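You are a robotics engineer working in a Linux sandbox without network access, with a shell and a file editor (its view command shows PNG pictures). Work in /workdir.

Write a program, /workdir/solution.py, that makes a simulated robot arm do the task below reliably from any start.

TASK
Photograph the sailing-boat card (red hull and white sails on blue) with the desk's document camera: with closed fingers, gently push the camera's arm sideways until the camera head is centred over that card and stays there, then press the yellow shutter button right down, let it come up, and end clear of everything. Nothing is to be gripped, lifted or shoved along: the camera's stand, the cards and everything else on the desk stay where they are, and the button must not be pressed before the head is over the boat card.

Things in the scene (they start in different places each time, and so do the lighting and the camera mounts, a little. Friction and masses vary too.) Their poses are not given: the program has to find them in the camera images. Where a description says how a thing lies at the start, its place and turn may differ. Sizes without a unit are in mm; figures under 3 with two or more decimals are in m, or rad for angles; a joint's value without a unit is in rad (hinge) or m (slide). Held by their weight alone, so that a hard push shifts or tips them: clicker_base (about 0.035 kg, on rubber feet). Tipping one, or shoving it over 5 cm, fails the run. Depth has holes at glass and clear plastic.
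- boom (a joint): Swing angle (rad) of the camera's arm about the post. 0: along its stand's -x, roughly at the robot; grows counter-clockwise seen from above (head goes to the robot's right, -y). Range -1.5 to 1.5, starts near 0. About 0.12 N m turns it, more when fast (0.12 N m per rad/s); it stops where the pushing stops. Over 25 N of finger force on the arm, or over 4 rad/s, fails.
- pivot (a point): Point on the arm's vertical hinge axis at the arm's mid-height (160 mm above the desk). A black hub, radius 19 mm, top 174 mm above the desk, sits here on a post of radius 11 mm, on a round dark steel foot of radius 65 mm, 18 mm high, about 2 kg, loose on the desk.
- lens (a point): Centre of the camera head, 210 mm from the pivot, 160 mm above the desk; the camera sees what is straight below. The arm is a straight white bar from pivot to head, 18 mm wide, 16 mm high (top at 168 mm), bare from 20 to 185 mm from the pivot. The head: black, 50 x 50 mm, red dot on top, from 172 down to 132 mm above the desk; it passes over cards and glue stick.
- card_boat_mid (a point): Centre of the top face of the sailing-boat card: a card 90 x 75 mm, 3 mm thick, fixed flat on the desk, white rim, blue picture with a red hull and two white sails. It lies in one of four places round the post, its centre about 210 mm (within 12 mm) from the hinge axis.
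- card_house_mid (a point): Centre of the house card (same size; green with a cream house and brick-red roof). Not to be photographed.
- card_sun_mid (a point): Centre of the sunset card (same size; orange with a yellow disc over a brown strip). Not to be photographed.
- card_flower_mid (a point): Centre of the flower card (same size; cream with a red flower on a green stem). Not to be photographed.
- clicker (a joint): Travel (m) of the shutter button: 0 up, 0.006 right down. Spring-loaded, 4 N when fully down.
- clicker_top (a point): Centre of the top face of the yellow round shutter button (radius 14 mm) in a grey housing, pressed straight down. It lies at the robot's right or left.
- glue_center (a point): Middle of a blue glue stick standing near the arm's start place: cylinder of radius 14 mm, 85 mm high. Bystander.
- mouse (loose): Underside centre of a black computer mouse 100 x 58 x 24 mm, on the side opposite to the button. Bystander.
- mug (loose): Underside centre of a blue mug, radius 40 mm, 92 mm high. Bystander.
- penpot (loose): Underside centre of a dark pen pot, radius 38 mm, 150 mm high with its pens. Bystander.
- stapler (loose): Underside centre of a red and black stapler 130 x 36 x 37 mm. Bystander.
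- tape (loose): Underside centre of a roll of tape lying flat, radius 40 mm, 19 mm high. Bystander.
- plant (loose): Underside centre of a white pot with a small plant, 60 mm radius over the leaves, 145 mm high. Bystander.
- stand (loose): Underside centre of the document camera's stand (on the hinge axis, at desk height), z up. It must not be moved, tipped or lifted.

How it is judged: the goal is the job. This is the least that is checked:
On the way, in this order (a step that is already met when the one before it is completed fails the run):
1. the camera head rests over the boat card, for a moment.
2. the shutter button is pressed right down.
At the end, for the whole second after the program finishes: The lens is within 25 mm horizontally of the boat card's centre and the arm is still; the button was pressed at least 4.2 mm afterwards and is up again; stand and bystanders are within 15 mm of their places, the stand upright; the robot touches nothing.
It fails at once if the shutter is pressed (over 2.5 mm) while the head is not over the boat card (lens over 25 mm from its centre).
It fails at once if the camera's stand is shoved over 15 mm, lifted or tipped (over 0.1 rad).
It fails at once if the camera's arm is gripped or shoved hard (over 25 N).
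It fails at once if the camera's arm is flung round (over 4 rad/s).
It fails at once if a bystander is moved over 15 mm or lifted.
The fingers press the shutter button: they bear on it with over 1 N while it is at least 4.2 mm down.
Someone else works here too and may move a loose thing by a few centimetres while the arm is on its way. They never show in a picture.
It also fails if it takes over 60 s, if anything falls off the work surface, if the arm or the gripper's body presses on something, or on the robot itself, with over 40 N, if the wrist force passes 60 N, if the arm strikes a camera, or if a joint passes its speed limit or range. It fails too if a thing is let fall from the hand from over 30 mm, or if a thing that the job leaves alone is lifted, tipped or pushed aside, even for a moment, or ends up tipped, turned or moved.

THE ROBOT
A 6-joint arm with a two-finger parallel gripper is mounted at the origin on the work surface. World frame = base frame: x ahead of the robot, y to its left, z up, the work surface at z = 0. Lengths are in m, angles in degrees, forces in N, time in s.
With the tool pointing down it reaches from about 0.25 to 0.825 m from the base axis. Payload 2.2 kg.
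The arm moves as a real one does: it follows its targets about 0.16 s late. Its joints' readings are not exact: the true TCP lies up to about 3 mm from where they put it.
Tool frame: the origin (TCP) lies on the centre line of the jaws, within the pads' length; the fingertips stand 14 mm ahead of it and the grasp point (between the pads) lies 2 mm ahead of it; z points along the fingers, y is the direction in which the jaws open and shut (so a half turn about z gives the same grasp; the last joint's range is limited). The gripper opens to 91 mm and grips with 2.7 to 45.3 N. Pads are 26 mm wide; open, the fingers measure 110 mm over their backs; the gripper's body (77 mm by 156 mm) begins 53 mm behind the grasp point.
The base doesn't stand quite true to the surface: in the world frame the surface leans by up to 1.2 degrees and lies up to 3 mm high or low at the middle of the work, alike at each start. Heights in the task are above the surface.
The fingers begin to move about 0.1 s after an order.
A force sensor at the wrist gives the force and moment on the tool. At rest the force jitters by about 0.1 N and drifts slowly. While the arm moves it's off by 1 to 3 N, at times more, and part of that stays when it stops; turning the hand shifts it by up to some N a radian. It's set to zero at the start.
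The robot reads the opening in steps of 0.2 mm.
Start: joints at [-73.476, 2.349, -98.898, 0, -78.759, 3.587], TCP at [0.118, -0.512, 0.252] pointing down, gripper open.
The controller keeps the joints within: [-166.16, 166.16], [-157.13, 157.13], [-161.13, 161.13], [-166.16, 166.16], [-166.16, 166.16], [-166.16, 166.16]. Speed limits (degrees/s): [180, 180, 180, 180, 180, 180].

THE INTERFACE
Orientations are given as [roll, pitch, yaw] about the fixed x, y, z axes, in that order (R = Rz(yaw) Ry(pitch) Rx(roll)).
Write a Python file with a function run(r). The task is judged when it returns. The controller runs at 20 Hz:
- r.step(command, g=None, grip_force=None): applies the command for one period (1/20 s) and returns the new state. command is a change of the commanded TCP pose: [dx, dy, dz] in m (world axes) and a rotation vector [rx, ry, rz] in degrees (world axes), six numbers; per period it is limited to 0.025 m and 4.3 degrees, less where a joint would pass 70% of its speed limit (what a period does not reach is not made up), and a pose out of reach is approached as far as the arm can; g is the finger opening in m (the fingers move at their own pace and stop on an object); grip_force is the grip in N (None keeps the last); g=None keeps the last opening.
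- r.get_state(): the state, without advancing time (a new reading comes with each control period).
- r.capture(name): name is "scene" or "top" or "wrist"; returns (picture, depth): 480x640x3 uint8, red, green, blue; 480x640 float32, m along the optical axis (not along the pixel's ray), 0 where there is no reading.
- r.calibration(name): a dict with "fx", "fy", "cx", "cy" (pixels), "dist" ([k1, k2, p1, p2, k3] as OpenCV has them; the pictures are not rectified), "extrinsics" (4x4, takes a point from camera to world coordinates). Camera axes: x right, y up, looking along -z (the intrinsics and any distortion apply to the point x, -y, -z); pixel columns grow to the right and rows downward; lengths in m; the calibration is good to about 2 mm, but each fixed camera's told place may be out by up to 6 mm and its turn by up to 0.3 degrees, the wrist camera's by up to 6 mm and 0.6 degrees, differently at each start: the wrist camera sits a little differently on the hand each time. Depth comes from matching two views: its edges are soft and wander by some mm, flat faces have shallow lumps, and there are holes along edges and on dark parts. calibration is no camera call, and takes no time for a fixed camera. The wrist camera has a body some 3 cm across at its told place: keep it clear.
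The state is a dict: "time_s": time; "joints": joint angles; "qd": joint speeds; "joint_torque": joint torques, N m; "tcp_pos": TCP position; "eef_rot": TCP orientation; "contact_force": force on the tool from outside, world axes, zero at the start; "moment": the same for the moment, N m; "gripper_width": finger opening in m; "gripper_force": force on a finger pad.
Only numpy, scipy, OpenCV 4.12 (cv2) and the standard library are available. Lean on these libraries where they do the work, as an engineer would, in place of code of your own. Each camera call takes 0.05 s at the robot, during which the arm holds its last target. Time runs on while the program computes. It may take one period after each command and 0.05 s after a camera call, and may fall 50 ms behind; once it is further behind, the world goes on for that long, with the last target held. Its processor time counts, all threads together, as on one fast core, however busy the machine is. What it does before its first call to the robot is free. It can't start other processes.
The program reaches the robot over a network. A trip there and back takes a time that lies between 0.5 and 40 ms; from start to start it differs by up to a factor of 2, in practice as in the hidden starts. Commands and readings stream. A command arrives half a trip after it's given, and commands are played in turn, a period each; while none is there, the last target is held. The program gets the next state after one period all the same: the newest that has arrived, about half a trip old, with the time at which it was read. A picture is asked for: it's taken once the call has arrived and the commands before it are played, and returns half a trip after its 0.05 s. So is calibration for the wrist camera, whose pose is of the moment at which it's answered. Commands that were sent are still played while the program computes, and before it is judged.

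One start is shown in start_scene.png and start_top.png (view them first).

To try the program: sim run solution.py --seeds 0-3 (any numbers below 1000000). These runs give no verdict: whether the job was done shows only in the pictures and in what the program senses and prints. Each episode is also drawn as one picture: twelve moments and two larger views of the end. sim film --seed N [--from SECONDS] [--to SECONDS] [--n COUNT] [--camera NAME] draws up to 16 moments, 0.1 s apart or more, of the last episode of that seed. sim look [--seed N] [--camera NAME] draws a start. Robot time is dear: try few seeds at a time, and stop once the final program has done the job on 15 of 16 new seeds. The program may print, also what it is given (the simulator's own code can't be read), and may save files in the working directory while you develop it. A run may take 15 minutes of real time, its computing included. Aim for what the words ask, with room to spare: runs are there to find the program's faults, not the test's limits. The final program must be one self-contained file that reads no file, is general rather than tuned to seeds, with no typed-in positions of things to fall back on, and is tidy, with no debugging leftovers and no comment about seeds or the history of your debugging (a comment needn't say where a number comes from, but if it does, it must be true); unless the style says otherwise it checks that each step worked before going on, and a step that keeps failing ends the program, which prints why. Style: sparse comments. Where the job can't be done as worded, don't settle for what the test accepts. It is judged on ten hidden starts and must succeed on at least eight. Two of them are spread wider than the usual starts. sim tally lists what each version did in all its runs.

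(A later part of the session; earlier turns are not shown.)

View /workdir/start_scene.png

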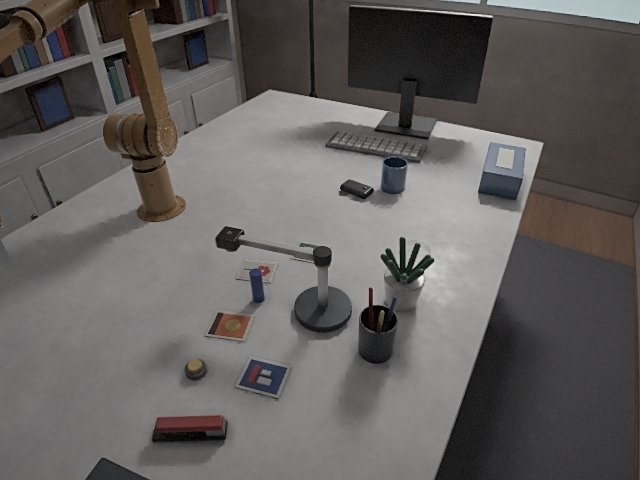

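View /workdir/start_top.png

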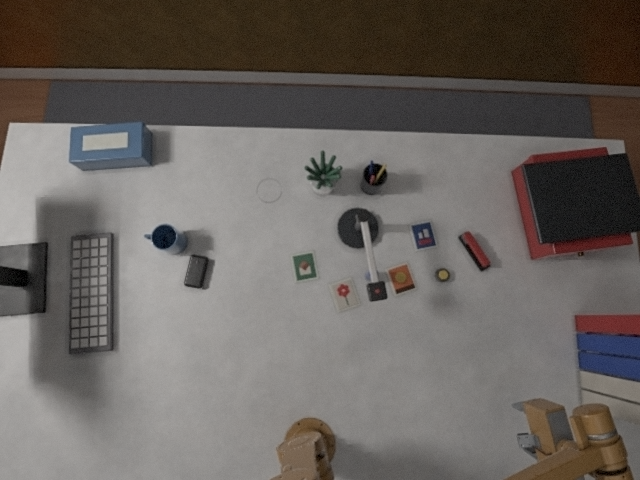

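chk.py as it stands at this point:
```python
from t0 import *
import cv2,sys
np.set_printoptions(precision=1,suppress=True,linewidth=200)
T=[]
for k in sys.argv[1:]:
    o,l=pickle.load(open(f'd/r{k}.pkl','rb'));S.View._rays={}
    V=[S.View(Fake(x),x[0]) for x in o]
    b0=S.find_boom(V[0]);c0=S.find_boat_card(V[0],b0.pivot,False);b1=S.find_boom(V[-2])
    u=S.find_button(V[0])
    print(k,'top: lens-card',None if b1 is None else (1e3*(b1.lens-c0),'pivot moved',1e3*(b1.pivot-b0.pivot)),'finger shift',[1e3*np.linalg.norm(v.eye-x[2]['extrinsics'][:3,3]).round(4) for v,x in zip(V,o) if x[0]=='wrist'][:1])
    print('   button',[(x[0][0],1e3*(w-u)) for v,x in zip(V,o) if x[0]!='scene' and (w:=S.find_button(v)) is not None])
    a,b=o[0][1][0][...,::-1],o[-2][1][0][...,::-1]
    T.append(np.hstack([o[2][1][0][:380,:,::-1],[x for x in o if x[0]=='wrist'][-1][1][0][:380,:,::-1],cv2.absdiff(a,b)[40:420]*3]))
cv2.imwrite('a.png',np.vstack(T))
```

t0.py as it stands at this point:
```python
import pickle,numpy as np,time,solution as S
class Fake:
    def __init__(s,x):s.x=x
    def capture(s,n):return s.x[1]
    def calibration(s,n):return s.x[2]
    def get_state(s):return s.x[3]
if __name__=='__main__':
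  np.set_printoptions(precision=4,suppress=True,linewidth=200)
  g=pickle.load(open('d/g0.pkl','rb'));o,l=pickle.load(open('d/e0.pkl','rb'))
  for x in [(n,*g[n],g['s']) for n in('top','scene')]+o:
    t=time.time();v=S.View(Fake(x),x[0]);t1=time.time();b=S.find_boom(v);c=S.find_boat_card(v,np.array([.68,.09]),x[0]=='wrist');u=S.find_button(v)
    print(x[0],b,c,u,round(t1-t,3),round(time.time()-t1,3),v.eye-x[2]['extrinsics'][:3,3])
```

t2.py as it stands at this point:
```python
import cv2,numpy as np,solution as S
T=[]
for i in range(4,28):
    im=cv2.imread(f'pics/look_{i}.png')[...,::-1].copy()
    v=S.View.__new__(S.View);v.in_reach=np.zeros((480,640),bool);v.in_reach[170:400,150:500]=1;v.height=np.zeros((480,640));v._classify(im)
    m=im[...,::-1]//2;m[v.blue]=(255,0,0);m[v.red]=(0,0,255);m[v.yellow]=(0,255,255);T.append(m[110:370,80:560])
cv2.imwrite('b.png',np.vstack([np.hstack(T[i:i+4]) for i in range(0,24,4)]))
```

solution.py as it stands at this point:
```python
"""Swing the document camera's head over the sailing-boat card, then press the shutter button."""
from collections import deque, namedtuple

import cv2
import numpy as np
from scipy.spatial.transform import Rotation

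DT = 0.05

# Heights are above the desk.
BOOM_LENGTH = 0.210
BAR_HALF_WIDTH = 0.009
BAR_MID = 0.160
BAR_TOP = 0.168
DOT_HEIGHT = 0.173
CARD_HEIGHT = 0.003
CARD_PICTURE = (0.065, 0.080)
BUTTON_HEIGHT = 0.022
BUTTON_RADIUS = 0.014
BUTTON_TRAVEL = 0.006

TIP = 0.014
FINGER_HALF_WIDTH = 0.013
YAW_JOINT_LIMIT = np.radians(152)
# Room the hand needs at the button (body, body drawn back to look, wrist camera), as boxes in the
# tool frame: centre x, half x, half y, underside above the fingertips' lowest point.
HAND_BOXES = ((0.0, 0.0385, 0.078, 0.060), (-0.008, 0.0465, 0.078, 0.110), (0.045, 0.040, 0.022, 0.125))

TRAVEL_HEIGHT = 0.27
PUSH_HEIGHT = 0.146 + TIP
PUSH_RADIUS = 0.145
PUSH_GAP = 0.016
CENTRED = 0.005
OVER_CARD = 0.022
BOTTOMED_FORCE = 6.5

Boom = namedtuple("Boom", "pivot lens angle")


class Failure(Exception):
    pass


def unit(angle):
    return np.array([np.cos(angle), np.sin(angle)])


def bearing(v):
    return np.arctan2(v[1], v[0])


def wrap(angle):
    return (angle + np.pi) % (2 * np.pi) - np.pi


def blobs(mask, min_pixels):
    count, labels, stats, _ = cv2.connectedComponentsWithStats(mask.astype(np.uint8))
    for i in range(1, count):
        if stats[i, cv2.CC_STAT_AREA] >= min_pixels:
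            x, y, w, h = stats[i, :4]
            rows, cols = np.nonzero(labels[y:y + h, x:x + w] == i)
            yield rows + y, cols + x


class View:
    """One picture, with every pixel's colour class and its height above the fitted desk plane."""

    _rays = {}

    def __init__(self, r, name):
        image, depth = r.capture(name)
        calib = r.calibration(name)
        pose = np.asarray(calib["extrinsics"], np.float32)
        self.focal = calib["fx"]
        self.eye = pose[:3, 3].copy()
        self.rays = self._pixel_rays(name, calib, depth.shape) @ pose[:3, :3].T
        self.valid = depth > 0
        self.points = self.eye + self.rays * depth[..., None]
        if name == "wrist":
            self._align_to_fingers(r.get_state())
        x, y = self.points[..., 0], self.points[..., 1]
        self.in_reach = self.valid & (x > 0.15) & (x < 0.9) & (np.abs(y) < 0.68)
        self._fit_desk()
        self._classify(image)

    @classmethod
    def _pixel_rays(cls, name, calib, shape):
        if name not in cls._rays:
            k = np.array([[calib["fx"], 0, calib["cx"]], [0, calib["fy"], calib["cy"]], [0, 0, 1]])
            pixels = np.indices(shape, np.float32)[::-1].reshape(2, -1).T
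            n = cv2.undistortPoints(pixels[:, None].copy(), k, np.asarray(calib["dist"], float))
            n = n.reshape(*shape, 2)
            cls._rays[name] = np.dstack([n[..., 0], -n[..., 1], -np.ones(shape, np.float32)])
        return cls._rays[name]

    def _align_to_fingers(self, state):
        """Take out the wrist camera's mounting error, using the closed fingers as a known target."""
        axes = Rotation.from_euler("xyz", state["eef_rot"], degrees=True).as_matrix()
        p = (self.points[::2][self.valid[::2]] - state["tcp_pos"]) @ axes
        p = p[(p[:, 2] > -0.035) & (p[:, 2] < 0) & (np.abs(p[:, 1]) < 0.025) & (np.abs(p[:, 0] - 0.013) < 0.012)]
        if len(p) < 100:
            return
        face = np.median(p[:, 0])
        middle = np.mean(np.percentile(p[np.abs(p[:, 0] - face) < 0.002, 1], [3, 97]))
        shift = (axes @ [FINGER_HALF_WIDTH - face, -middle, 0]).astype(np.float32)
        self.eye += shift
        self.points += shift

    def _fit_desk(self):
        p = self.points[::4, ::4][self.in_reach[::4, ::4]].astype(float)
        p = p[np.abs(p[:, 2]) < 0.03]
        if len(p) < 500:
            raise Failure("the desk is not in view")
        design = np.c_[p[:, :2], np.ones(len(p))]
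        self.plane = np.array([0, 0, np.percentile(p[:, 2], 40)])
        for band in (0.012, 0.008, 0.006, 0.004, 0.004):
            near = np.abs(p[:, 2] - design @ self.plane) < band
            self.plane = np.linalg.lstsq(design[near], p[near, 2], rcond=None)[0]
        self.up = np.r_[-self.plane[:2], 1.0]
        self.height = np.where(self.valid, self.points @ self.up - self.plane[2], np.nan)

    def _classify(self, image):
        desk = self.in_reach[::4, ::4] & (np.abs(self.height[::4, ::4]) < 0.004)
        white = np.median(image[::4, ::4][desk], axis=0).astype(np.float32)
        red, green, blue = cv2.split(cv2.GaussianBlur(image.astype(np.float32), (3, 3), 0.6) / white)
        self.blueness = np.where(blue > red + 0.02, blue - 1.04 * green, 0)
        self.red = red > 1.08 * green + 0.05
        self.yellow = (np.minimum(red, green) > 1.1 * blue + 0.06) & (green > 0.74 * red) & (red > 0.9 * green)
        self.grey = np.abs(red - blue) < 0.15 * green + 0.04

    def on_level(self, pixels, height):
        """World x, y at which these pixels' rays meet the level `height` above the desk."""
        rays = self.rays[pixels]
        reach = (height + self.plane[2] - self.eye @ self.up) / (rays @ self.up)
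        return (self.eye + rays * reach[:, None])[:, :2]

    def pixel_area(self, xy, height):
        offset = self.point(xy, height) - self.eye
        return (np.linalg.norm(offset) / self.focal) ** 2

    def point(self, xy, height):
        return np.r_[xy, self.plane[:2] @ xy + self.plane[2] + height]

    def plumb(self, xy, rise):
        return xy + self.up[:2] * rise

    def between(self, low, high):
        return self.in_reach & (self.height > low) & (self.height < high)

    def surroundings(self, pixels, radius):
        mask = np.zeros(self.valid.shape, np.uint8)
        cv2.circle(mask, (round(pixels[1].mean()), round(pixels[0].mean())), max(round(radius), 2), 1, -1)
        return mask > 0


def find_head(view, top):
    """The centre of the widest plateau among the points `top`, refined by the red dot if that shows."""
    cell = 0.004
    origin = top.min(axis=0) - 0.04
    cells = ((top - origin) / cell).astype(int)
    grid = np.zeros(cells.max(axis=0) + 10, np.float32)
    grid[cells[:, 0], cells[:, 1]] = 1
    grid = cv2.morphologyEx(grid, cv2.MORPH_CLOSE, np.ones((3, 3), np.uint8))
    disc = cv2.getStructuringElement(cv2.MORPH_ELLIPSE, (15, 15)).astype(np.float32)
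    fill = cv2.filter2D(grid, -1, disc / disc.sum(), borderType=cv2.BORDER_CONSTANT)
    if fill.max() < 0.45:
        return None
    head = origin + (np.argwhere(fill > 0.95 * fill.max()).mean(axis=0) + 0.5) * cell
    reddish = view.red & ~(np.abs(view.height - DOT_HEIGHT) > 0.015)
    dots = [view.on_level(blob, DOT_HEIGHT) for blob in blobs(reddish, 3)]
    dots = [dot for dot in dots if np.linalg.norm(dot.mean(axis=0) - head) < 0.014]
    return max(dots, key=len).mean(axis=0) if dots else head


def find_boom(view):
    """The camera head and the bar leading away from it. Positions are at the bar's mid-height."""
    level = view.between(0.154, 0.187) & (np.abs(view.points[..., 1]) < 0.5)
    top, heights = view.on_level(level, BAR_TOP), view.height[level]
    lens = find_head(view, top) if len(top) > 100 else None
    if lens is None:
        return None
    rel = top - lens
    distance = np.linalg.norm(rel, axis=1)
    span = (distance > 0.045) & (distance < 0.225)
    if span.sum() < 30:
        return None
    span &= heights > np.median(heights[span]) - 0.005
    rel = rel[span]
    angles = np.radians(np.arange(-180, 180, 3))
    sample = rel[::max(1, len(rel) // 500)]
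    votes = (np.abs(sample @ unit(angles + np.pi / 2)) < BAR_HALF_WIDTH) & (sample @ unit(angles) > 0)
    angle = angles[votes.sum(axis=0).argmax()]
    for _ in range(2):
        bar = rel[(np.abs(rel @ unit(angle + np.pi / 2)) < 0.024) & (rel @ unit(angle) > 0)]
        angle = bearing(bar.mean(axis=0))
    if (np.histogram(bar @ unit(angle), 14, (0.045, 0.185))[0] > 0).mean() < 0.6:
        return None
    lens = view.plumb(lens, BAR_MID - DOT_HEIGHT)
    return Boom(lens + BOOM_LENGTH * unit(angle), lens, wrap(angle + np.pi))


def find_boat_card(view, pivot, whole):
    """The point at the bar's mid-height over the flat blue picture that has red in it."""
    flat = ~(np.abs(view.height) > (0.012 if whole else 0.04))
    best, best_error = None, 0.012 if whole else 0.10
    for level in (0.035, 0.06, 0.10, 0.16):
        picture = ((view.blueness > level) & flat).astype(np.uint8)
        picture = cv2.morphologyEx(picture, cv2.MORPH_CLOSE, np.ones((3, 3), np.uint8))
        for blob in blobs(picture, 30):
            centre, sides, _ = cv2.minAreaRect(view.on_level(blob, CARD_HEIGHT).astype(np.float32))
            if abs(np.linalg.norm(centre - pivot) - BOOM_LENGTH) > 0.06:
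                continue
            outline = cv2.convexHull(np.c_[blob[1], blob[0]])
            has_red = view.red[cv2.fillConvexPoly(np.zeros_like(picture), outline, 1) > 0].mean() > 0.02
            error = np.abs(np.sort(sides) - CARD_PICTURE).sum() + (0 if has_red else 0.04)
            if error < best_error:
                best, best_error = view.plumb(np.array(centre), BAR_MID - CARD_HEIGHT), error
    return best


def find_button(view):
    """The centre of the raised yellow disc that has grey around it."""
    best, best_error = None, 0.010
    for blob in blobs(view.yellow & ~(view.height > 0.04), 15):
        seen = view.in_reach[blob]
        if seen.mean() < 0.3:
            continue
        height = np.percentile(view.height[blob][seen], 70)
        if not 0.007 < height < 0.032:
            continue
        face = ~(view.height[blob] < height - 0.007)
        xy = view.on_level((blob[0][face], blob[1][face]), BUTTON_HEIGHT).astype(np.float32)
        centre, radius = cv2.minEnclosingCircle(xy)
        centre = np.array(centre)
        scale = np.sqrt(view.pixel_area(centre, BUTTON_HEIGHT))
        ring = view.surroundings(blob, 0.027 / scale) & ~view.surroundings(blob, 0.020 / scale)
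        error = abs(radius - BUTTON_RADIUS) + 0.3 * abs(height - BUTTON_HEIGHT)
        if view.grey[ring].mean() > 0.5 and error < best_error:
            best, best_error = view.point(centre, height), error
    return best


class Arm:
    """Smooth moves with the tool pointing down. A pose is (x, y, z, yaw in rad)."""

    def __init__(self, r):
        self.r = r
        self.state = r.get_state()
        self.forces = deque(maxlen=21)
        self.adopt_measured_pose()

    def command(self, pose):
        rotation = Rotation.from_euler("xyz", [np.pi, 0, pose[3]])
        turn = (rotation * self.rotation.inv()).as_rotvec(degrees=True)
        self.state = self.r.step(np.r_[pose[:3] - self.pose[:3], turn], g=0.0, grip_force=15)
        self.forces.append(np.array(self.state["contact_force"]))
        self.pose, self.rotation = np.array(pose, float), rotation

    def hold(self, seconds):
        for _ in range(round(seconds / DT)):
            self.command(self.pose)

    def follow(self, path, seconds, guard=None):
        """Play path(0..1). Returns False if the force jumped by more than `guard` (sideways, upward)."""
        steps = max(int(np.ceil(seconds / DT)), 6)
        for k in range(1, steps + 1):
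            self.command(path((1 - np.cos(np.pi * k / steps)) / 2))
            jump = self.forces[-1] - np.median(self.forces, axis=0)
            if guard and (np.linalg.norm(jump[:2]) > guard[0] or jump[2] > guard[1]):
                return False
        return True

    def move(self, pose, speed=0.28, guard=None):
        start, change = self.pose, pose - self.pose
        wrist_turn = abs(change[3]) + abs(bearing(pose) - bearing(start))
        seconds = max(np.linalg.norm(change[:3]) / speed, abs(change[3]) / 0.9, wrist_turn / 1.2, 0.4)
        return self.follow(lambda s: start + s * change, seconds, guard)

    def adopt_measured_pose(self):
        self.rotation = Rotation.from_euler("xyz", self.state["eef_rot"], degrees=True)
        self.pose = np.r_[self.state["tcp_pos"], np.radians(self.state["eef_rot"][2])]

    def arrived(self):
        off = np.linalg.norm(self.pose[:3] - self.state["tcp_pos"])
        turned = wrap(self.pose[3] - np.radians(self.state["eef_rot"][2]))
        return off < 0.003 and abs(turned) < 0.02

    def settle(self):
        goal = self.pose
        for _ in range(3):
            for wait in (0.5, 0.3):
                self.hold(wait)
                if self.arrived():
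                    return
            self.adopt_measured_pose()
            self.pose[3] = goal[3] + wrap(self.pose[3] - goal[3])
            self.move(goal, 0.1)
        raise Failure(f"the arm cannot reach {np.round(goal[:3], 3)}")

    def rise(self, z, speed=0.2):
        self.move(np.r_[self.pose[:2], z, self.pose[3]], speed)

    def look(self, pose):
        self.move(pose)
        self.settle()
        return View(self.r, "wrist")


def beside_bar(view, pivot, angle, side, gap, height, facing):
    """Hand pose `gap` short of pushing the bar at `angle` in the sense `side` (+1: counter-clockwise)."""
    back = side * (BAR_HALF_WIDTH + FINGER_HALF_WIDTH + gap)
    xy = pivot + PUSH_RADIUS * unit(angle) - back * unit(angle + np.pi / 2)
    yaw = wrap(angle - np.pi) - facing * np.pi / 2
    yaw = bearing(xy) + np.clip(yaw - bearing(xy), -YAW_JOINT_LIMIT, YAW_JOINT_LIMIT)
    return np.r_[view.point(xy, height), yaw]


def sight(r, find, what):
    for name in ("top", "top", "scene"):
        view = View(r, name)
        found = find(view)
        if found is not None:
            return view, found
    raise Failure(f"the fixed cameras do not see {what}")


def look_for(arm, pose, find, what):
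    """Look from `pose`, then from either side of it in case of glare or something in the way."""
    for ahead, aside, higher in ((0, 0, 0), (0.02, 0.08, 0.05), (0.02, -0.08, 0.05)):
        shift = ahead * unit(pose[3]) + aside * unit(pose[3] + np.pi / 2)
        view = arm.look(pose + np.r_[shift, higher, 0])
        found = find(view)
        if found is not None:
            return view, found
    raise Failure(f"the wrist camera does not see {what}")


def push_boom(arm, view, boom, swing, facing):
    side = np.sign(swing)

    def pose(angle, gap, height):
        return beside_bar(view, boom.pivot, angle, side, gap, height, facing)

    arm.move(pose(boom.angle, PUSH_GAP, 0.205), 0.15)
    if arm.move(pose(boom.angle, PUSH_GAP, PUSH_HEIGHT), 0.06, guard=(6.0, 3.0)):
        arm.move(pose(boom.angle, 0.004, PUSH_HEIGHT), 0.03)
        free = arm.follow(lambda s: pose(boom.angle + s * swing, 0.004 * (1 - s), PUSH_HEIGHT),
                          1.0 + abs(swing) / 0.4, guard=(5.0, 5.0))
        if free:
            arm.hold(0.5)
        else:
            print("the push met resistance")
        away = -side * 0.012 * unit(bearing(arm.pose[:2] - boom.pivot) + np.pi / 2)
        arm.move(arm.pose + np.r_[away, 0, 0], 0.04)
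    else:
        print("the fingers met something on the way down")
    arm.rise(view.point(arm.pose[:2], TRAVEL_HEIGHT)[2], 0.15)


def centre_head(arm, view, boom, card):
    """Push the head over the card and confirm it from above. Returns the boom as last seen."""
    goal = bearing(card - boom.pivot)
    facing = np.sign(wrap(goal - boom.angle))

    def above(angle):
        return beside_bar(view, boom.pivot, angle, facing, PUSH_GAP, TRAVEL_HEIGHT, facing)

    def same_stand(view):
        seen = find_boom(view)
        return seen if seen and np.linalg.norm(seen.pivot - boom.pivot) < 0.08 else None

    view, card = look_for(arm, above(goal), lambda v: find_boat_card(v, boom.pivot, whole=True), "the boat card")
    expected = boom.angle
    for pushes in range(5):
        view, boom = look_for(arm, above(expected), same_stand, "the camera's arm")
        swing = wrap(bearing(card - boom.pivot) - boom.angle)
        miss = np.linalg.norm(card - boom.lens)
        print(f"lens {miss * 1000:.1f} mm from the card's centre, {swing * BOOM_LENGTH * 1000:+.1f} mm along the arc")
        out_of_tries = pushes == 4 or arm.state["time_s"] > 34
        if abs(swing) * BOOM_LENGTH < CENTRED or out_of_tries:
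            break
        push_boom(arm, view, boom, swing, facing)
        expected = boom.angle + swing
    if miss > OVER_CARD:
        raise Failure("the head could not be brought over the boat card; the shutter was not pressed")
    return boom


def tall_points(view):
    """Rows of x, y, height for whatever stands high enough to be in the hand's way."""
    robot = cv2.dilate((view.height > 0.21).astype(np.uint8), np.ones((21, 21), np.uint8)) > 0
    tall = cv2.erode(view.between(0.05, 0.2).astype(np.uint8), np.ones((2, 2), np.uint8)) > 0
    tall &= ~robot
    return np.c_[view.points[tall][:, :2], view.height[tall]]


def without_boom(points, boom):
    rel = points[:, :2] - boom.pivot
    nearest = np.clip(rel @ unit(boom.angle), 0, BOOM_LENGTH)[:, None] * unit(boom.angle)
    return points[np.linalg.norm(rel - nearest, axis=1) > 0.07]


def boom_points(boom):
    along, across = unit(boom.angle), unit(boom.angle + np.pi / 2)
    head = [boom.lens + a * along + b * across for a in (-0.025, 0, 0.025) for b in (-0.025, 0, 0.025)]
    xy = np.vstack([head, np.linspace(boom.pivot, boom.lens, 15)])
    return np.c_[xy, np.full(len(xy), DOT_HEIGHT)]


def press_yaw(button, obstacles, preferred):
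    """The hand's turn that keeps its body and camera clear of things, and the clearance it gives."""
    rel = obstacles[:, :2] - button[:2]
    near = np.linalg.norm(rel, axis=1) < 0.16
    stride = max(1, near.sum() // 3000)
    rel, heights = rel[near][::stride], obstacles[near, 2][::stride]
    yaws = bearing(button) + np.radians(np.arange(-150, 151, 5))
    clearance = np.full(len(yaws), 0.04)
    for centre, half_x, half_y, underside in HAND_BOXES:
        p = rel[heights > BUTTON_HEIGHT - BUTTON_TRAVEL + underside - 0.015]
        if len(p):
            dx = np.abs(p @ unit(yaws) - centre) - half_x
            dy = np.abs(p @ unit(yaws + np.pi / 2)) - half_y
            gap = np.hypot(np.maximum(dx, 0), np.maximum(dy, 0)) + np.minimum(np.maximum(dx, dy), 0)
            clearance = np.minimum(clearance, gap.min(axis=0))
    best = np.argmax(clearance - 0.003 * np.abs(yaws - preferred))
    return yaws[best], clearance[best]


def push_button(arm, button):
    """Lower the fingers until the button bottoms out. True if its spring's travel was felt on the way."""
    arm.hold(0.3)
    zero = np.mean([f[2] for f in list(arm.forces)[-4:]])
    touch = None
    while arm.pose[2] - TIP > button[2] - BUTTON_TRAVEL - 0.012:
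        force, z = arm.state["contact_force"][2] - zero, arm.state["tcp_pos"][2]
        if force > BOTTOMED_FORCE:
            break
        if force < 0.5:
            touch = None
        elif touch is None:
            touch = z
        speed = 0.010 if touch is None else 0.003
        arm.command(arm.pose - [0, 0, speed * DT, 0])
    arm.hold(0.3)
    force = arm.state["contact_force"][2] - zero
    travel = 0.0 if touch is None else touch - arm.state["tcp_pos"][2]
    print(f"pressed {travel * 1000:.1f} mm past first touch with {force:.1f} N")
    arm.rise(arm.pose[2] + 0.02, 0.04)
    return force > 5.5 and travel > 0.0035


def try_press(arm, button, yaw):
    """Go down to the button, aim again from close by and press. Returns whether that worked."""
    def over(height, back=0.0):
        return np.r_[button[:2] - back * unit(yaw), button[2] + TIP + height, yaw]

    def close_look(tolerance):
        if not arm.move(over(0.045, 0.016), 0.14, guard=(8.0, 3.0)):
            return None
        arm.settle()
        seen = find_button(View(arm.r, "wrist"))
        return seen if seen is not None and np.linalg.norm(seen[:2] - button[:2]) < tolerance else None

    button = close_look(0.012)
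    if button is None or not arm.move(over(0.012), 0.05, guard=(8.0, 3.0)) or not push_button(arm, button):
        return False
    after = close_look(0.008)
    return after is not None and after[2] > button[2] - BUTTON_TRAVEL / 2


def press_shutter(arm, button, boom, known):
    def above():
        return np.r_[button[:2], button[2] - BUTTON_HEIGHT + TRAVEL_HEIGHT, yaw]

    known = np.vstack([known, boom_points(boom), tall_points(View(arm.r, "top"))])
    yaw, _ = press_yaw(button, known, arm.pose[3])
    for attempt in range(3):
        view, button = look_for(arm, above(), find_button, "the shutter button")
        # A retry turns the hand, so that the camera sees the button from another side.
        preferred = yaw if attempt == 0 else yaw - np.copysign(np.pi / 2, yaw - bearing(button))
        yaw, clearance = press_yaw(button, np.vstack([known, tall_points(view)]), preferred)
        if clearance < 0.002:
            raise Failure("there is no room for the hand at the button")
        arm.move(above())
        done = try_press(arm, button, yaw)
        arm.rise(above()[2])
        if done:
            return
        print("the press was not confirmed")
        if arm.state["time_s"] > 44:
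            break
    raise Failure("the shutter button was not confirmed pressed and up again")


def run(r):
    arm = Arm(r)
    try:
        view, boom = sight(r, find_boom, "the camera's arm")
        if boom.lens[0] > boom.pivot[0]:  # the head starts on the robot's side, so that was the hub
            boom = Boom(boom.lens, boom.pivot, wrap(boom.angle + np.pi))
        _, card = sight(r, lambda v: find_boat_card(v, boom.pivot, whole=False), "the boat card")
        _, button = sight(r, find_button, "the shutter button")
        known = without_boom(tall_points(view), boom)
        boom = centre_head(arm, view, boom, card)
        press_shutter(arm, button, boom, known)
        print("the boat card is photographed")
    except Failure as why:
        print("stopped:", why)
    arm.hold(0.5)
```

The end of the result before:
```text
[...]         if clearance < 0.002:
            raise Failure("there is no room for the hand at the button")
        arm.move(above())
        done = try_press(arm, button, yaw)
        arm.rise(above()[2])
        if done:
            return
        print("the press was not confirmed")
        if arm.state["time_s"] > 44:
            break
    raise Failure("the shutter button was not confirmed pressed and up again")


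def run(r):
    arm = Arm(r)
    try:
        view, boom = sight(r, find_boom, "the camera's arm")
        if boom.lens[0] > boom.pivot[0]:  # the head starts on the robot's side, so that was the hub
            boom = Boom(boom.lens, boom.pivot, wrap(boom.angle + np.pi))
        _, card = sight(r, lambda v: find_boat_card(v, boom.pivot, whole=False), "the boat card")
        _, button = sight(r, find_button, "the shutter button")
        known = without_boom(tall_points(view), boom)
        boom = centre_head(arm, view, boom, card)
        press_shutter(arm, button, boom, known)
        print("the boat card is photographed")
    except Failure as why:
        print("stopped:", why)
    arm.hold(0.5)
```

```bash
cd /workdir; python3 - <<'E'
s=open('solution.py').read()
def between(a,b,new):
    global s
    i=s.index(a);j=s.index(b,i);s=s[:i]+new+s[j:]
def rep(a,b):
    global s
    assert a in s,a
    s=s.replace(a,b)
between("# Room the hand","\nTRAVEL_HEIGHT",'''# Gripper body and wrist camera in the tool frame: centre x, half x, half y, underside above the fingertips.
HAND_BOXES = ((0.0, 0.0385, 0.078, 0.060), (0.045, 0.040, 0.022, 0.125))
''')
rep('''    def over(height, back=0.0):
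        return np.r_[button[:2] - back * unit(yaw), button[2] + TIP + height, yaw]''','''    def over(height):
        return np.r_[button[:2], button[2] + TIP + height, yaw]''')
rep("over(0.045, 0.016)","over(0.07)")
rep("over(0.012), 0.05,","over(0.012), 0.06,")
rep('''    def pixel_area(self, xy, height):
        offset = self.point(xy, height) - self.eye
        return (np.linalg.norm(offset) / self.focal) ** 2''','''    def pixel_size(self, xy, height):
        return np.linalg.norm(self.point(xy, height) - self.eye) / self.focal''')
rep("np.sqrt(view.pixel_area(centre, BUTTON_HEIGHT))","view.pixel_size(centre, BUTTON_HEIGHT)")
rep('"time_s"] > 34','"time_s"] > 32');rep('"time_s"] > 44','"time_s"] > 43')
rep("def rise(self, z, speed=0.2):","def rise(self, z, speed=0.18):")
rep('''    """Push the head over the card and confirm it from above. Returns the boom as last seen."""
''','''    """Push the head over the card and confirm it from above. Returns the boom as last seen.

    The card and the finished job are seen from the same pose, so that camera errors cancel.
    """
''')
open('solution.py','w').write(s)
E
for s in $(seq 28 130); do sim look --seed $s --camera top >/dev/null; done
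cat > t4.py <<'E'
import cv2,numpy as np,solution as S
R=[]
for i in range(1,131):
    im=cv2.imread(f'pics/look_{i}.png')[...,::-1].copy()
    v=S.View.__new__(S.View);v.in_reach=np.zeros((480,640),bool);v.in_reach[170:400,150:500]=1;v.height=np.zeros((480,640));v._classify(im)
    roi=np.zeros((480,640),bool);roi[190:380,110:500]=1
    c=lambda b:np.array([b[1].mean(),b[0].mean()])
    B=[c(b) for b in S.blobs(v.yellow&roi,25) if len(b[0])<200 and v.grey[v.surroundings(b,10)&~v.surroundings(b,7)].mean()>.7 and im[b].mean()>110]
    roi[150:190,110:500]=1
    L=[b for b in S.blobs((v.blueness>.035)&roi,180)]
    boat=[c(b) for b in L if v.red[v.surroundings(b,11)].mean()>.04 and len(b[0])<700];mug=[c(b) for b in L if not v.red[v.surroundings(b,11)].any() and c(b)[1]>195]
    if len(B)!=1 or len(boat)<1: print(i,len(B),len(boat));continue
    R.append((i,round(min(np.linalg.norm(B[0]-b) for b in boat)),round(min([np.linalg.norm(B[0]-m) for m in mug]+[999]))))
print(sorted(R,key=lambda r:r[1])[:6]);print(sorted(R,key=lambda r:r[2])[:6])
E
python3 t4.py
```

```text
Traceback (most recent call last):
  File "/workdir/t4.py", line 8, in <module>
    B=[c(b) for b in S.blobs(v.yellow&roi,25) if len(b[0])<200 and v.grey[v.surroundings(b,10)&~v.surroundings(b,7)].mean()>.7 and im[b].mean()>110]
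                                                                          ~~~~~~~~~~~~~~^^^^^^
  File "/workdir/solution.py", line 149, in surroundings
    mask = np.zeros(self.valid.shape, np.uint8)
                    ^^^^^^^^^^
AttributeError: 'View' object has no attribute 'valid'
```

```bash
cd /workdir; sed -i 's/v._classify(im)$/v.valid=v.in_reach;v._classify(im)/' t4.py; python3 t4.py
```

```text
1 0 1
3 0 1
5 0 1
7 0 1
10 0 1
11 0 1
13 0 1
14 0 1
16 0 1
17 0 1
19 0 1
20 0 1
21 0 1
24 0 1
26 0 1
27 0 1
30 0 1
32 0 1
33 0 1
36 0 1
38 0 1
39 0 1
41 0 1
42 0 1
50 0 1
52 0 1
53 0 1
55 0 1
56 0 1
57 0 1
59 0 1
60 0 1
61 0 1
62 0 1
63 0 1
64 0 1
65 0 1
69 0 1
71 1 0
72 0 1
75 0 1
76 0 1
77 0 1
78 0 1
82 0 1
85 0 1
86 0 1
88 0 1
89 0 1
90 0 1
91 0 1
92 0 1
99 0 1
107 0 1
109 0 1
110 0 1
111 0 1
112 0 1
113 0 1
115 0 1
117 0 1
119 0 1
120 0 1
121 0 1
122 0 1
124 0 1
126 0 1
127 0 1
128 0 1
129 0 1
[(97, 32, 40), (104, 38, 61), (28, 49, 65), (84, 49, 52), (79, 52, 84), (94, 57, 86)]
[(37, 181, 36), (44, 237, 37), (45, 186, 40), (97, 32, 40), (105, 101, 43), (9, 222, 44)]
```

```bash
cd /workdir; sed -i 's/ and im\[b\].mean()>110/ and im[v.surroundings(b,12)\&~v.surroundings(b,9)].mean()>70 and len(b[0])>40/' t4.py; python3 t4.py; python3 -c "
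import cv2,numpy as np
cv2.imwrite('b.png',np.hstack([cv2.imread(f'pics/look_{i}.png')[110:370,80:560] for i in (71,97,37)]))"
```

View /workdir/b.png

```text
19 2 1
52 2 1
71 1 0
113 2 1
130 2 1
[(97, 32, 40), (69, 35, 248), (75, 36, 70), (104, 38, 61), (86, 43, 999), (82, 48, 70)]
[(91, 53, 35), (37, 181, 36), (44, 237, 37), (45, 186, 40), (97, 32, 40), (105, 101, 43)]
```

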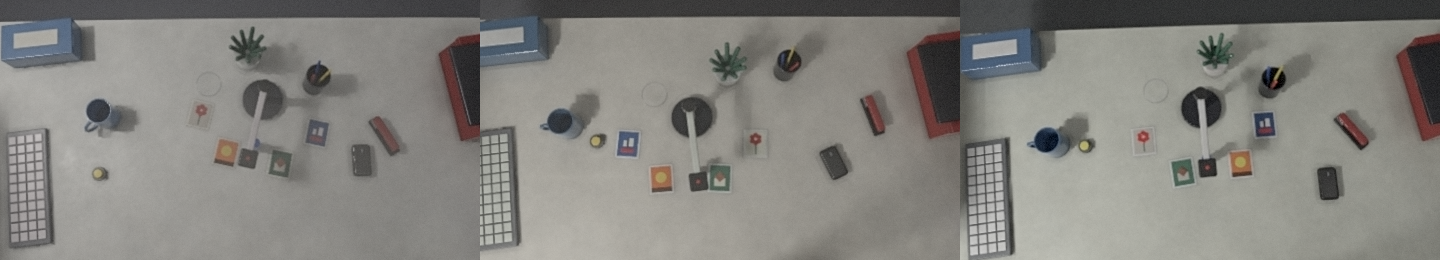

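```bash
cd /workdir; cat solution.py wrap.txt > dev.py; sim run dev.py --seeds 97,91,71; python3 chk.py 9 10 11
```

View /workdir/a.png

```text
seed 97: ran (28.13 s, 0.12 s of it while the program computed)
  peaks (forces smoothed over 0.04 s; joint_speed as a share of its limit): {'wrist_N': 7.76, 'joint_speed': 0.53}
  printed:
    lens 260.7 mm from the card's centre, -276.0 mm along the arc
    lens 5.6 mm from the card's centre, -0.4 mm along the arc
    yaw 68 clear 18 btn [0.5637 0.3699 0.0119]
    yaw 69 clear 18 btn [0.5603 0.3718 0.0168]
    pressed 6.2 mm past first touch with 8.3 N
    the boat card is photographed
    rec 10
seed 91: ran (28.04 s, 0.12 s of it while the program computed)
  peaks (forces smoothed over 0.04 s; joint_speed as a share of its limit): {'wrist_N': 9.04, 'joint_speed': 0.54}
  printed:
    lens 256.3 mm from the card's centre, -273.6 mm along the arc
    lens 3.3 mm from the card's centre, -1.2 mm along the arc
    yaw 38 clear 23 btn [0.5509 0.4345 0.0116]
    yaw 38 clear 21 btn [0.5554 0.432  0.0197]
    pressed 5.9 mm past first touch with 8.4 N
    the boat card is photographed
    rec 11
seed 71: ran (27.52 s, 0.12 s of it while the program computed)
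  peaks (forces smoothed over 0.04 s; joint_speed as a share of its limit): {'wrist_N': 9.26, 'joint_speed': 0.54}
  printed:
    lens 243.2 mm from the card's centre, +263.9 mm along the arc
    lens 8.0 mm from the card's centre, +1.4 mm along the arc
    yaw -30 clear 40 btn [0.4539 0.4579 0.0207]
    yaw -30 clear 40 btn [0.4609 0.4558 0.0152]
    pressed 5.9 mm past first touch with 8.6 N
    the boat card is photographed
    rec 9
seed 71 drawn, picture: /workdir/pics/film_12_71.png
seed 91 drawn, picture: /workdir/pics/film_12_91.png
seed 97 drawn, picture: /workdir/pics/film_12_97.png
3 run
9 top: lens-card (array([-0.4,  1.6]), 'pivot moved', array([6.5, 8.9])) finger shift [np.float64(3.1)]
   button [('t', array([0., 0., 0.])), ('t', array([-0.3,  0.2, -2.3])), ('t', array([ 0.6,  0.3, -0.8])), ('t', array([ 0.5,  0.3, -0.3])), ('w', array([ 7.6, -1.7, -6.3])), ('w', array([ 9.2, -0.8, -5.2])), ('w', array([ 8.3, -2.4, -5. ])), ('t', array([-0.8, -1.2, -5.2]))]
10 top: lens-card (array([ 1.3, -5.2]), 'pivot moved', array([-0.1,  1.6])) finger shift [np.float64(1.1)]
   button [('t', array([0., 0., 0.])), ('t', array([1.8, 0.5, 1.8])), ('t', array([ 1.8,  0.5, -1.4])), ('w', array([-0.1,  1.2,  5.5])), ('w', array([0.5, 1.4, 5.2])), ('w', array([-1.6,  2.4,  3.5])), ('w', array([0.1, 2.2, 3.3])), ('w', array([-1.3,  0.9,  3.5])), ('t', array([-0.1, -1.4,  1.9]))]
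11 top: lens-card (array([ 1. , -2.7]), 'pivot moved', array([-3. ,  4.4])) finger shift [np.float64(3.2)]
   button [('t', array([0., 0., 0.])), ('t', array([ 2.1, -0.2,  1.7])), ('t', array([ 1.2, -1.1,  1.5])), ('w', array([ 5.7, -5.9, 10.9])), ('w', array([ 4.9, -6.6, 11. ])), ('w', array([ 5.7, -3.7,  9.7])), ('w', array([ 6.8, -4.4,  9.8])), ('w', array([ 5.3, -5.7,  9.8])), ('t', array([-0.8, -2.6, -0. ]))]
```

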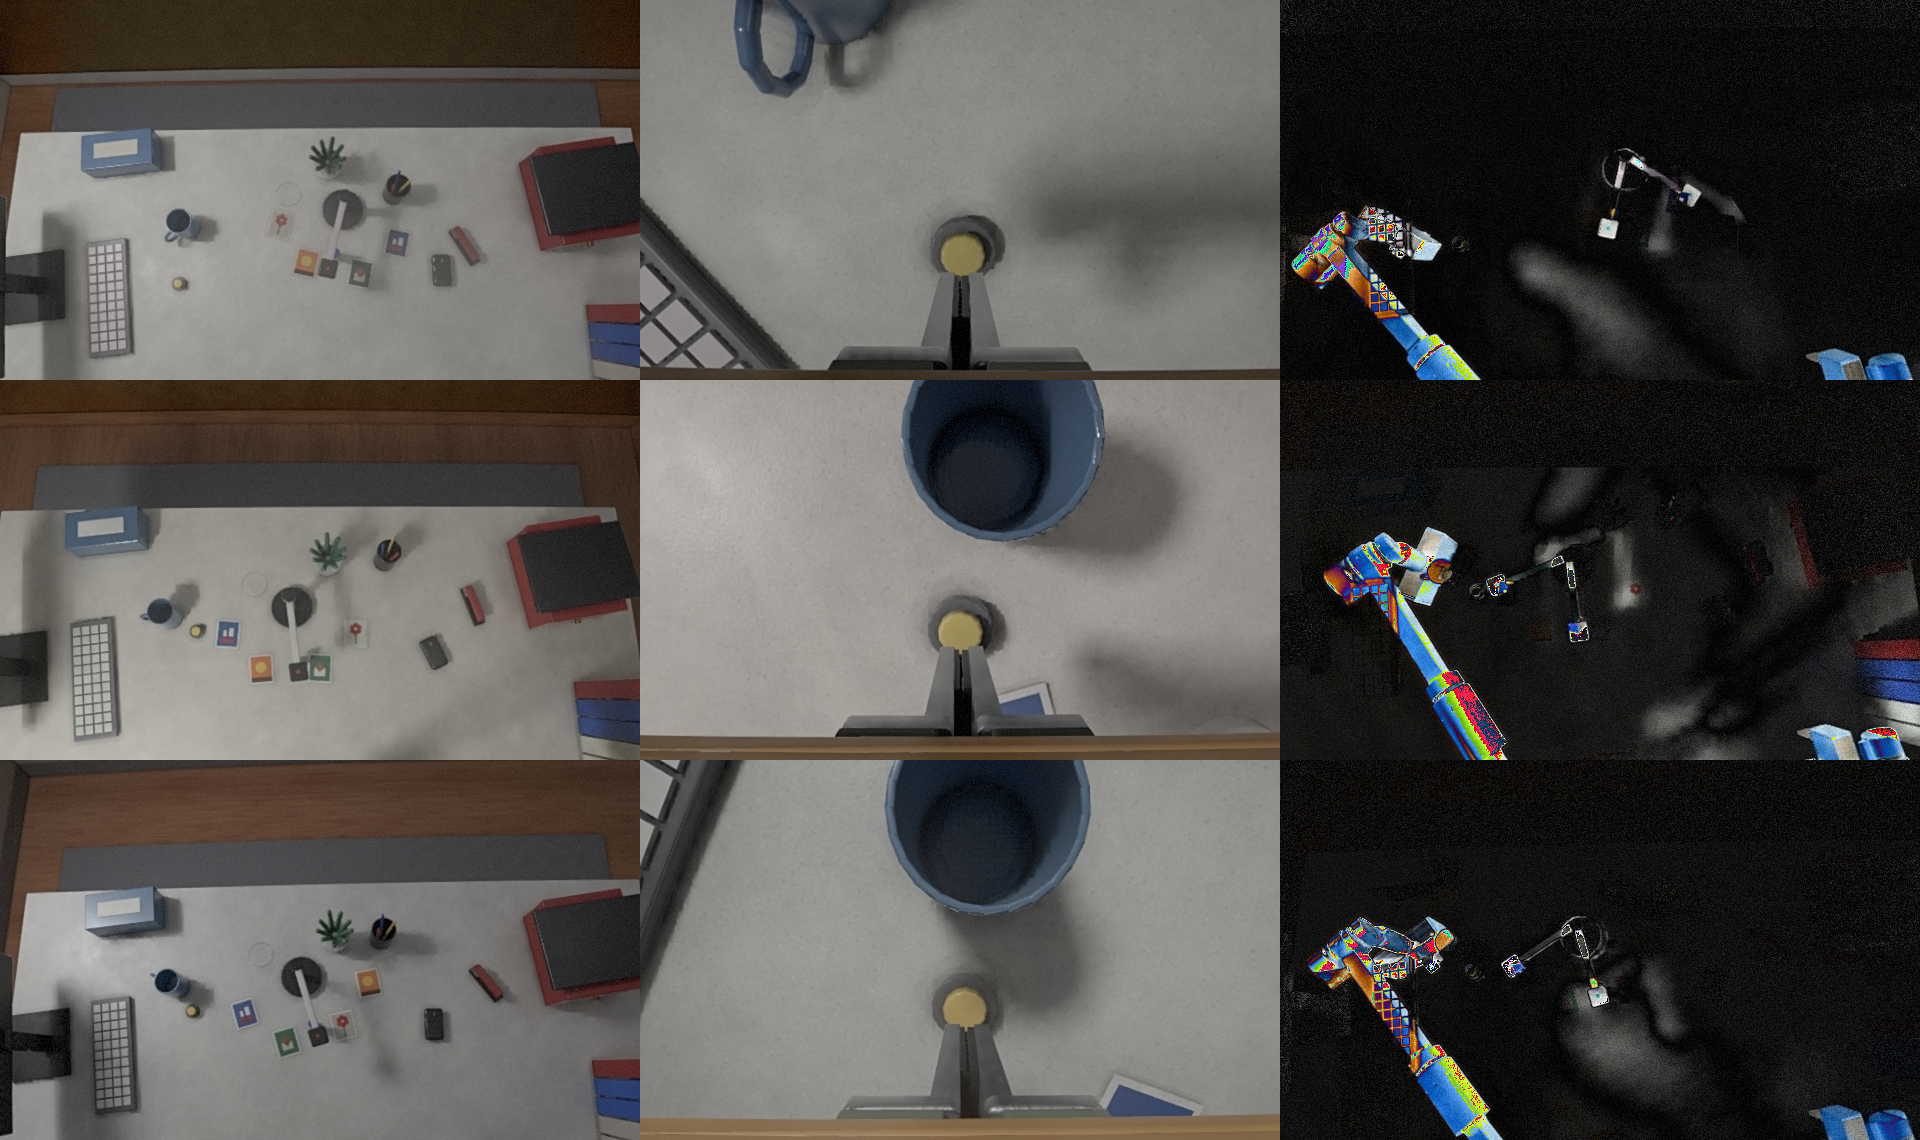

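```bash
cd /workdir; cat > t5.py <<'E'
from t0 import *
import cv2
np.set_printoptions(precision=4,suppress=True,linewidth=200)
T=[]
for k in (9,11,10):
    o,l=pickle.load(open(f'd/r{k}.pkl','rb'));S.View._rays={}
    for x in o:
        v=S.View(Fake(x),x[0]);b=S.find_boom(v)
        if b and x[0]!='scene': print(k,x[0],round(x[3]['time_s'],1),b.pivot,round(b.angle,3))
    W=[x for x in o if x[0]=='wrist'];a,b=W[0][1][0],W[2][1][0]
    tp=[x[1][0] for x in o if x[0]=='top']
    T.append(np.hstack([a[:380,:,::-1],b[:380,:,::-1],np.dstack([a[...,1],b[...,1],b[...,1]])[:380]]))
    if k!=10:
      for a,s in l[::3]:
        if .14<s['tcp_pos'][2]<.19 and s['time_s']<15: print('   %.2f'%s['time_s'],np.round(s['tcp_pos'],4),np.round(s['contact_force'],1))
cv2.imwrite('a.png',np.vstack(T))
E
python3 t5.py
```

View /workdir/a.png

```text
9 top 0.1 [ 0.6875 -0.0569] 2.866
9 top 0.2 [ 0.6891 -0.0535] 2.887
9 top 0.2 [ 0.6883 -0.0554] 2.876
9 wrist 2.9 [ 0.4836 -0.0087] -0.221
9 wrist 5.0 [ 0.6931 -0.0549] 2.903
9 wrist 13.4 [ 0.6976 -0.0595] -2.162
9 top 26.2 [ 0.6939 -0.0481] -2.157
   5.91 [0.5617 0.0165 0.1889] [-0.4 -0.   0.6]
   6.06 [0.5613 0.0161 0.1749] [-0.2 -0.3  0.2]
   6.21 [0.5611 0.0159 0.1636] [ 0.  -0.1  0.1]
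   6.36 [0.561  0.0157 0.1588] [-0.4 -0.3 -0.1]
   6.51 [0.5605 0.0129 0.1576] [-0.1 -0.3  0.4]
   6.66 [0.5589 0.0077 0.1557] [-0.4 -0.6 -0.1]
   6.81 [0.5583 0.0046 0.1564] [ 0.  -0.6 -0.1]
   6.96 [0.5581 0.0037 0.1576] [ 0.3 -0.1  0.5]
   7.11 [0.5575 0.0021 0.158 ] [ 0.5 -0.  -0.1]
   7.26 [ 0.5564 -0.0004  0.1582] [ 0.6  0.8 -0.5]
   7.41 [ 0.555  -0.0043  0.1582] [ 1.   0.7 -1. ]
   7.56 [ 0.5533 -0.0092  0.1583] [ 1.3  0.3 -0.7]
   7.71 [ 0.5515 -0.0152  0.1584] [ 1.1  0.9 -1.2]
   7.86 [ 0.5498 -0.0221  0.1585] [0.9 1.7 0.2]
   8.01 [ 0.5481 -0.0299  0.1586] [ 0.4  0.5 -0.9]
   8.16 [ 0.5469 -0.0385  0.1587] [ 0.8  0.3 -1.1]
   8.31 [ 0.5461 -0.0478  0.1588] [1.  0.3 0.7]
   8.46 [ 0.5451 -0.0577  0.1588] [0.7 1.8 0.6]
   8.61 [ 0.544  -0.0678  0.1587] [0.4 1.9 1.2]
   8.76 [ 0.5438 -0.0781  0.1577] [-1.1  0.8  1. ]
   8.91 [ 0.5461 -0.0886  0.1576] [-0.9  1.1  1.6]
   9.06 [ 0.5493 -0.0989  0.1575] [-0.8  2.   1.2]
   9.21 [ 0.5533 -0.1089  0.1575] [-1.8  0.7  0.5]
   9.36 [ 0.5573 -0.1182  0.1576] [-1.4  1.1  0. ]
   9.51 [ 0.5617 -0.127   0.1576] [-0.7 -0.1  0.5]
   9.66 [ 0.5665 -0.135   0.1577] [-0.6  0.9  0.5]
   9.81 [ 0.5714 -0.1421  0.1577] [-1.5  0.7  0. ]
   9.96 [ 0.5762 -0.1483  0.1577] [-0.7  0.1  0.2]
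   10.11 [ 0.5808 -0.1536  0.1577] [-1.   0.4  0. ]
   10.26 [ 0.5849 -0.158   0.1578] [-1.5  0.7 -0.9]
   10.41 [ 0.5901 -0.1616  0.1585] [-1.2  0.5 -0.7]
   10.56 [ 0.5941 -0.1643  0.1588] [-1.1  0.7 -0.5]
   10.71 [ 0.5965 -0.1661  0.1589] [-0.9  1.  -0.2]
   10.86 [ 0.5978 -0.1669  0.159 ] [-0.9  0.4 -0. ]
   11.01 [ 0.5982 -0.167   0.159 ] [-0.7  0.2 -0.2]
   11.16 [ 0.5982 -0.1671  0.1591] [-0.7  0.2 -0.3]
   11.31 [ 0.5983 -0.1671  0.1591] [-1.   0.2 -0.3]
   11.46 [ 0.5983 -0.1671  0.1591] [-0.9  0.1 -0.3]
   11.61 [ 0.5978 -0.1668  0.1599] [ 0.4  0.5 -0. ]
   11.76 [ 0.5917 -0.1632  0.1599] [0. 1. 0.]
   11.91 [ 0.5901 -0.1606  0.1618] [0.4 0.6 0. ]
   12.06 [ 0.5856 -0.1588  0.1726] [-0.5  1.5 -0.7]
11 top 0.1 [0.6601 0.0865] -2.866
11 top 0.2 [0.6602 0.087 ] -2.865
11 top 0.3 [0.6608 0.086 ] -2.87
11 wrist 6.0 [0.6602 0.0855] -2.847
11 wrist 14.6 [0.6651 0.0882] 2.165
11 top 26.6 [0.6571 0.0909] 2.134
   7.06 [0.5325 0.0066 0.1807] [-1.  -1.3  0.2]
   7.21 [0.5323 0.0068 0.1691] [-0.4 -0.5 -0.5]
   7.36 [0.5323 0.0068 0.1639] [-1.1 -1.   0.1]
   7.51 [0.5317 0.0075 0.1626] [-0.9 -1.   0.4]
   7.66 [0.5299 0.0127 0.1607] [-0.9 -0.8 -0.3]
   7.81 [0.529  0.0169 0.1613] [-0.6 -0.5  0.4]
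   7.96 [0.5288 0.0185 0.1624] [-0.  -0.5 -0.2]
   8.11 [0.5281 0.0202 0.1628] [-1.1 -1.1  0.1]
   8.26 [0.5269 0.0226 0.1629] [-0.2 -1.6 -0.7]
   8.41 [0.5253 0.0262 0.163 ] [-0.8 -2.4 -0.5]
   8.56 [0.5235 0.0308 0.163 ] [ 0.7 -1.5 -1. ]
   8.71 [0.5214 0.0364 0.163 ] [ 0.3 -1.7 -0.5]
   8.86 [0.5194 0.0429 0.163 ] [ 0.2 -2.5 -0.4]
   9.01 [0.5174 0.0503 0.163 ] [ 0.3 -1.6 -0.8]
   9.16 [0.5156 0.0586 0.163 ] [-0.5 -2.1 -1. ]
   9.31 [0.5141 0.0677 0.1629] [-0.4 -1.9 -1.6]
   9.46 [0.5128 0.0772 0.1629] [-0.9 -1.1 -0.1]
   9.61 [0.5113 0.087  0.1629] [-0.8 -1.8  0. ]
   9.76 [0.5095 0.0968 0.1614] [-1.  -1.2  0.9]
   9.91 [0.5105 0.1072 0.161 ] [-1.6 -1.7  1.6]
   10.06 [0.5127 0.1177 0.1608] [-2.4 -0.8  0.2]
   10.21 [0.5157 0.128  0.1606] [-1.9 -1.7  0.2]
   10.36 [0.5194 0.1379 0.1604] [-2.4 -0.6 -0.4]
   10.51 [0.5238 0.1473 0.1603] [-3.  -1.5 -0.1]
   10.66 [0.5287 0.1561 0.1602] [-1.9 -1.1 -0.9]
   10.81 [0.5332 0.1638 0.1601] [-1.7 -0.4 -1. ]
   10.96 [0.5379 0.1708 0.16  ] [-1.9 -0.6 -0.7]
   11.11 [0.5426 0.1769 0.1599] [-2.6 -0.6 -1.2]
   11.26 [0.547  0.1821 0.1599] [-2.2  0.1 -1. ]
   11.41 [0.5513 0.1865 0.1602] [-2.7 -0.2 -0.6]
   11.56 [0.5566 0.1905 0.1611] [-2.1 -0.1 -0.2]
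   11.71 [0.5602 0.1932 0.1613] [-2.4  0.4  0.3]
   11.86 [0.5626 0.1948 0.1614] [-1.9  0.  -0.2]
   12.01 [0.5638 0.1957 0.1615] [-1.4  0.4 -0.3]
   12.16 [0.5642 0.196  0.1615] [-1.5  0.2 -0.5]
   12.31 [0.5643 0.196  0.1616] [-1.7 -0.  -0.5]
   12.46 [0.5643 0.196  0.1616] [-1.5  0.1 -0.5]
   12.61 [0.5643 0.196  0.1616] [-1.7 -0.1 -0.6]
   12.76 [0.564  0.1959 0.1624] [-0.2  0.3  0.1]
   12.91 [0.558  0.1927 0.1627] [-1.  -0.1  0.2]
   13.06 [0.5558 0.19   0.164 ] [-0.5  0.4 -0.6]
   13.21 [0.5518 0.1874 0.174 ] [-0.6 -0.3 -1. ]
10 top 0.1 [0.6353 0.0749] -3.029
10 top 0.2 [0.6352 0.0734] -3.037
10 top 0.3 [0.635  0.0751] -3.028
10 wrist 6.0 [0.6341 0.0758] -3.023
10 wrist 14.6 [0.6346 0.0772] 1.953
10 top 26.8 [0.6352 0.0766] 1.952
```

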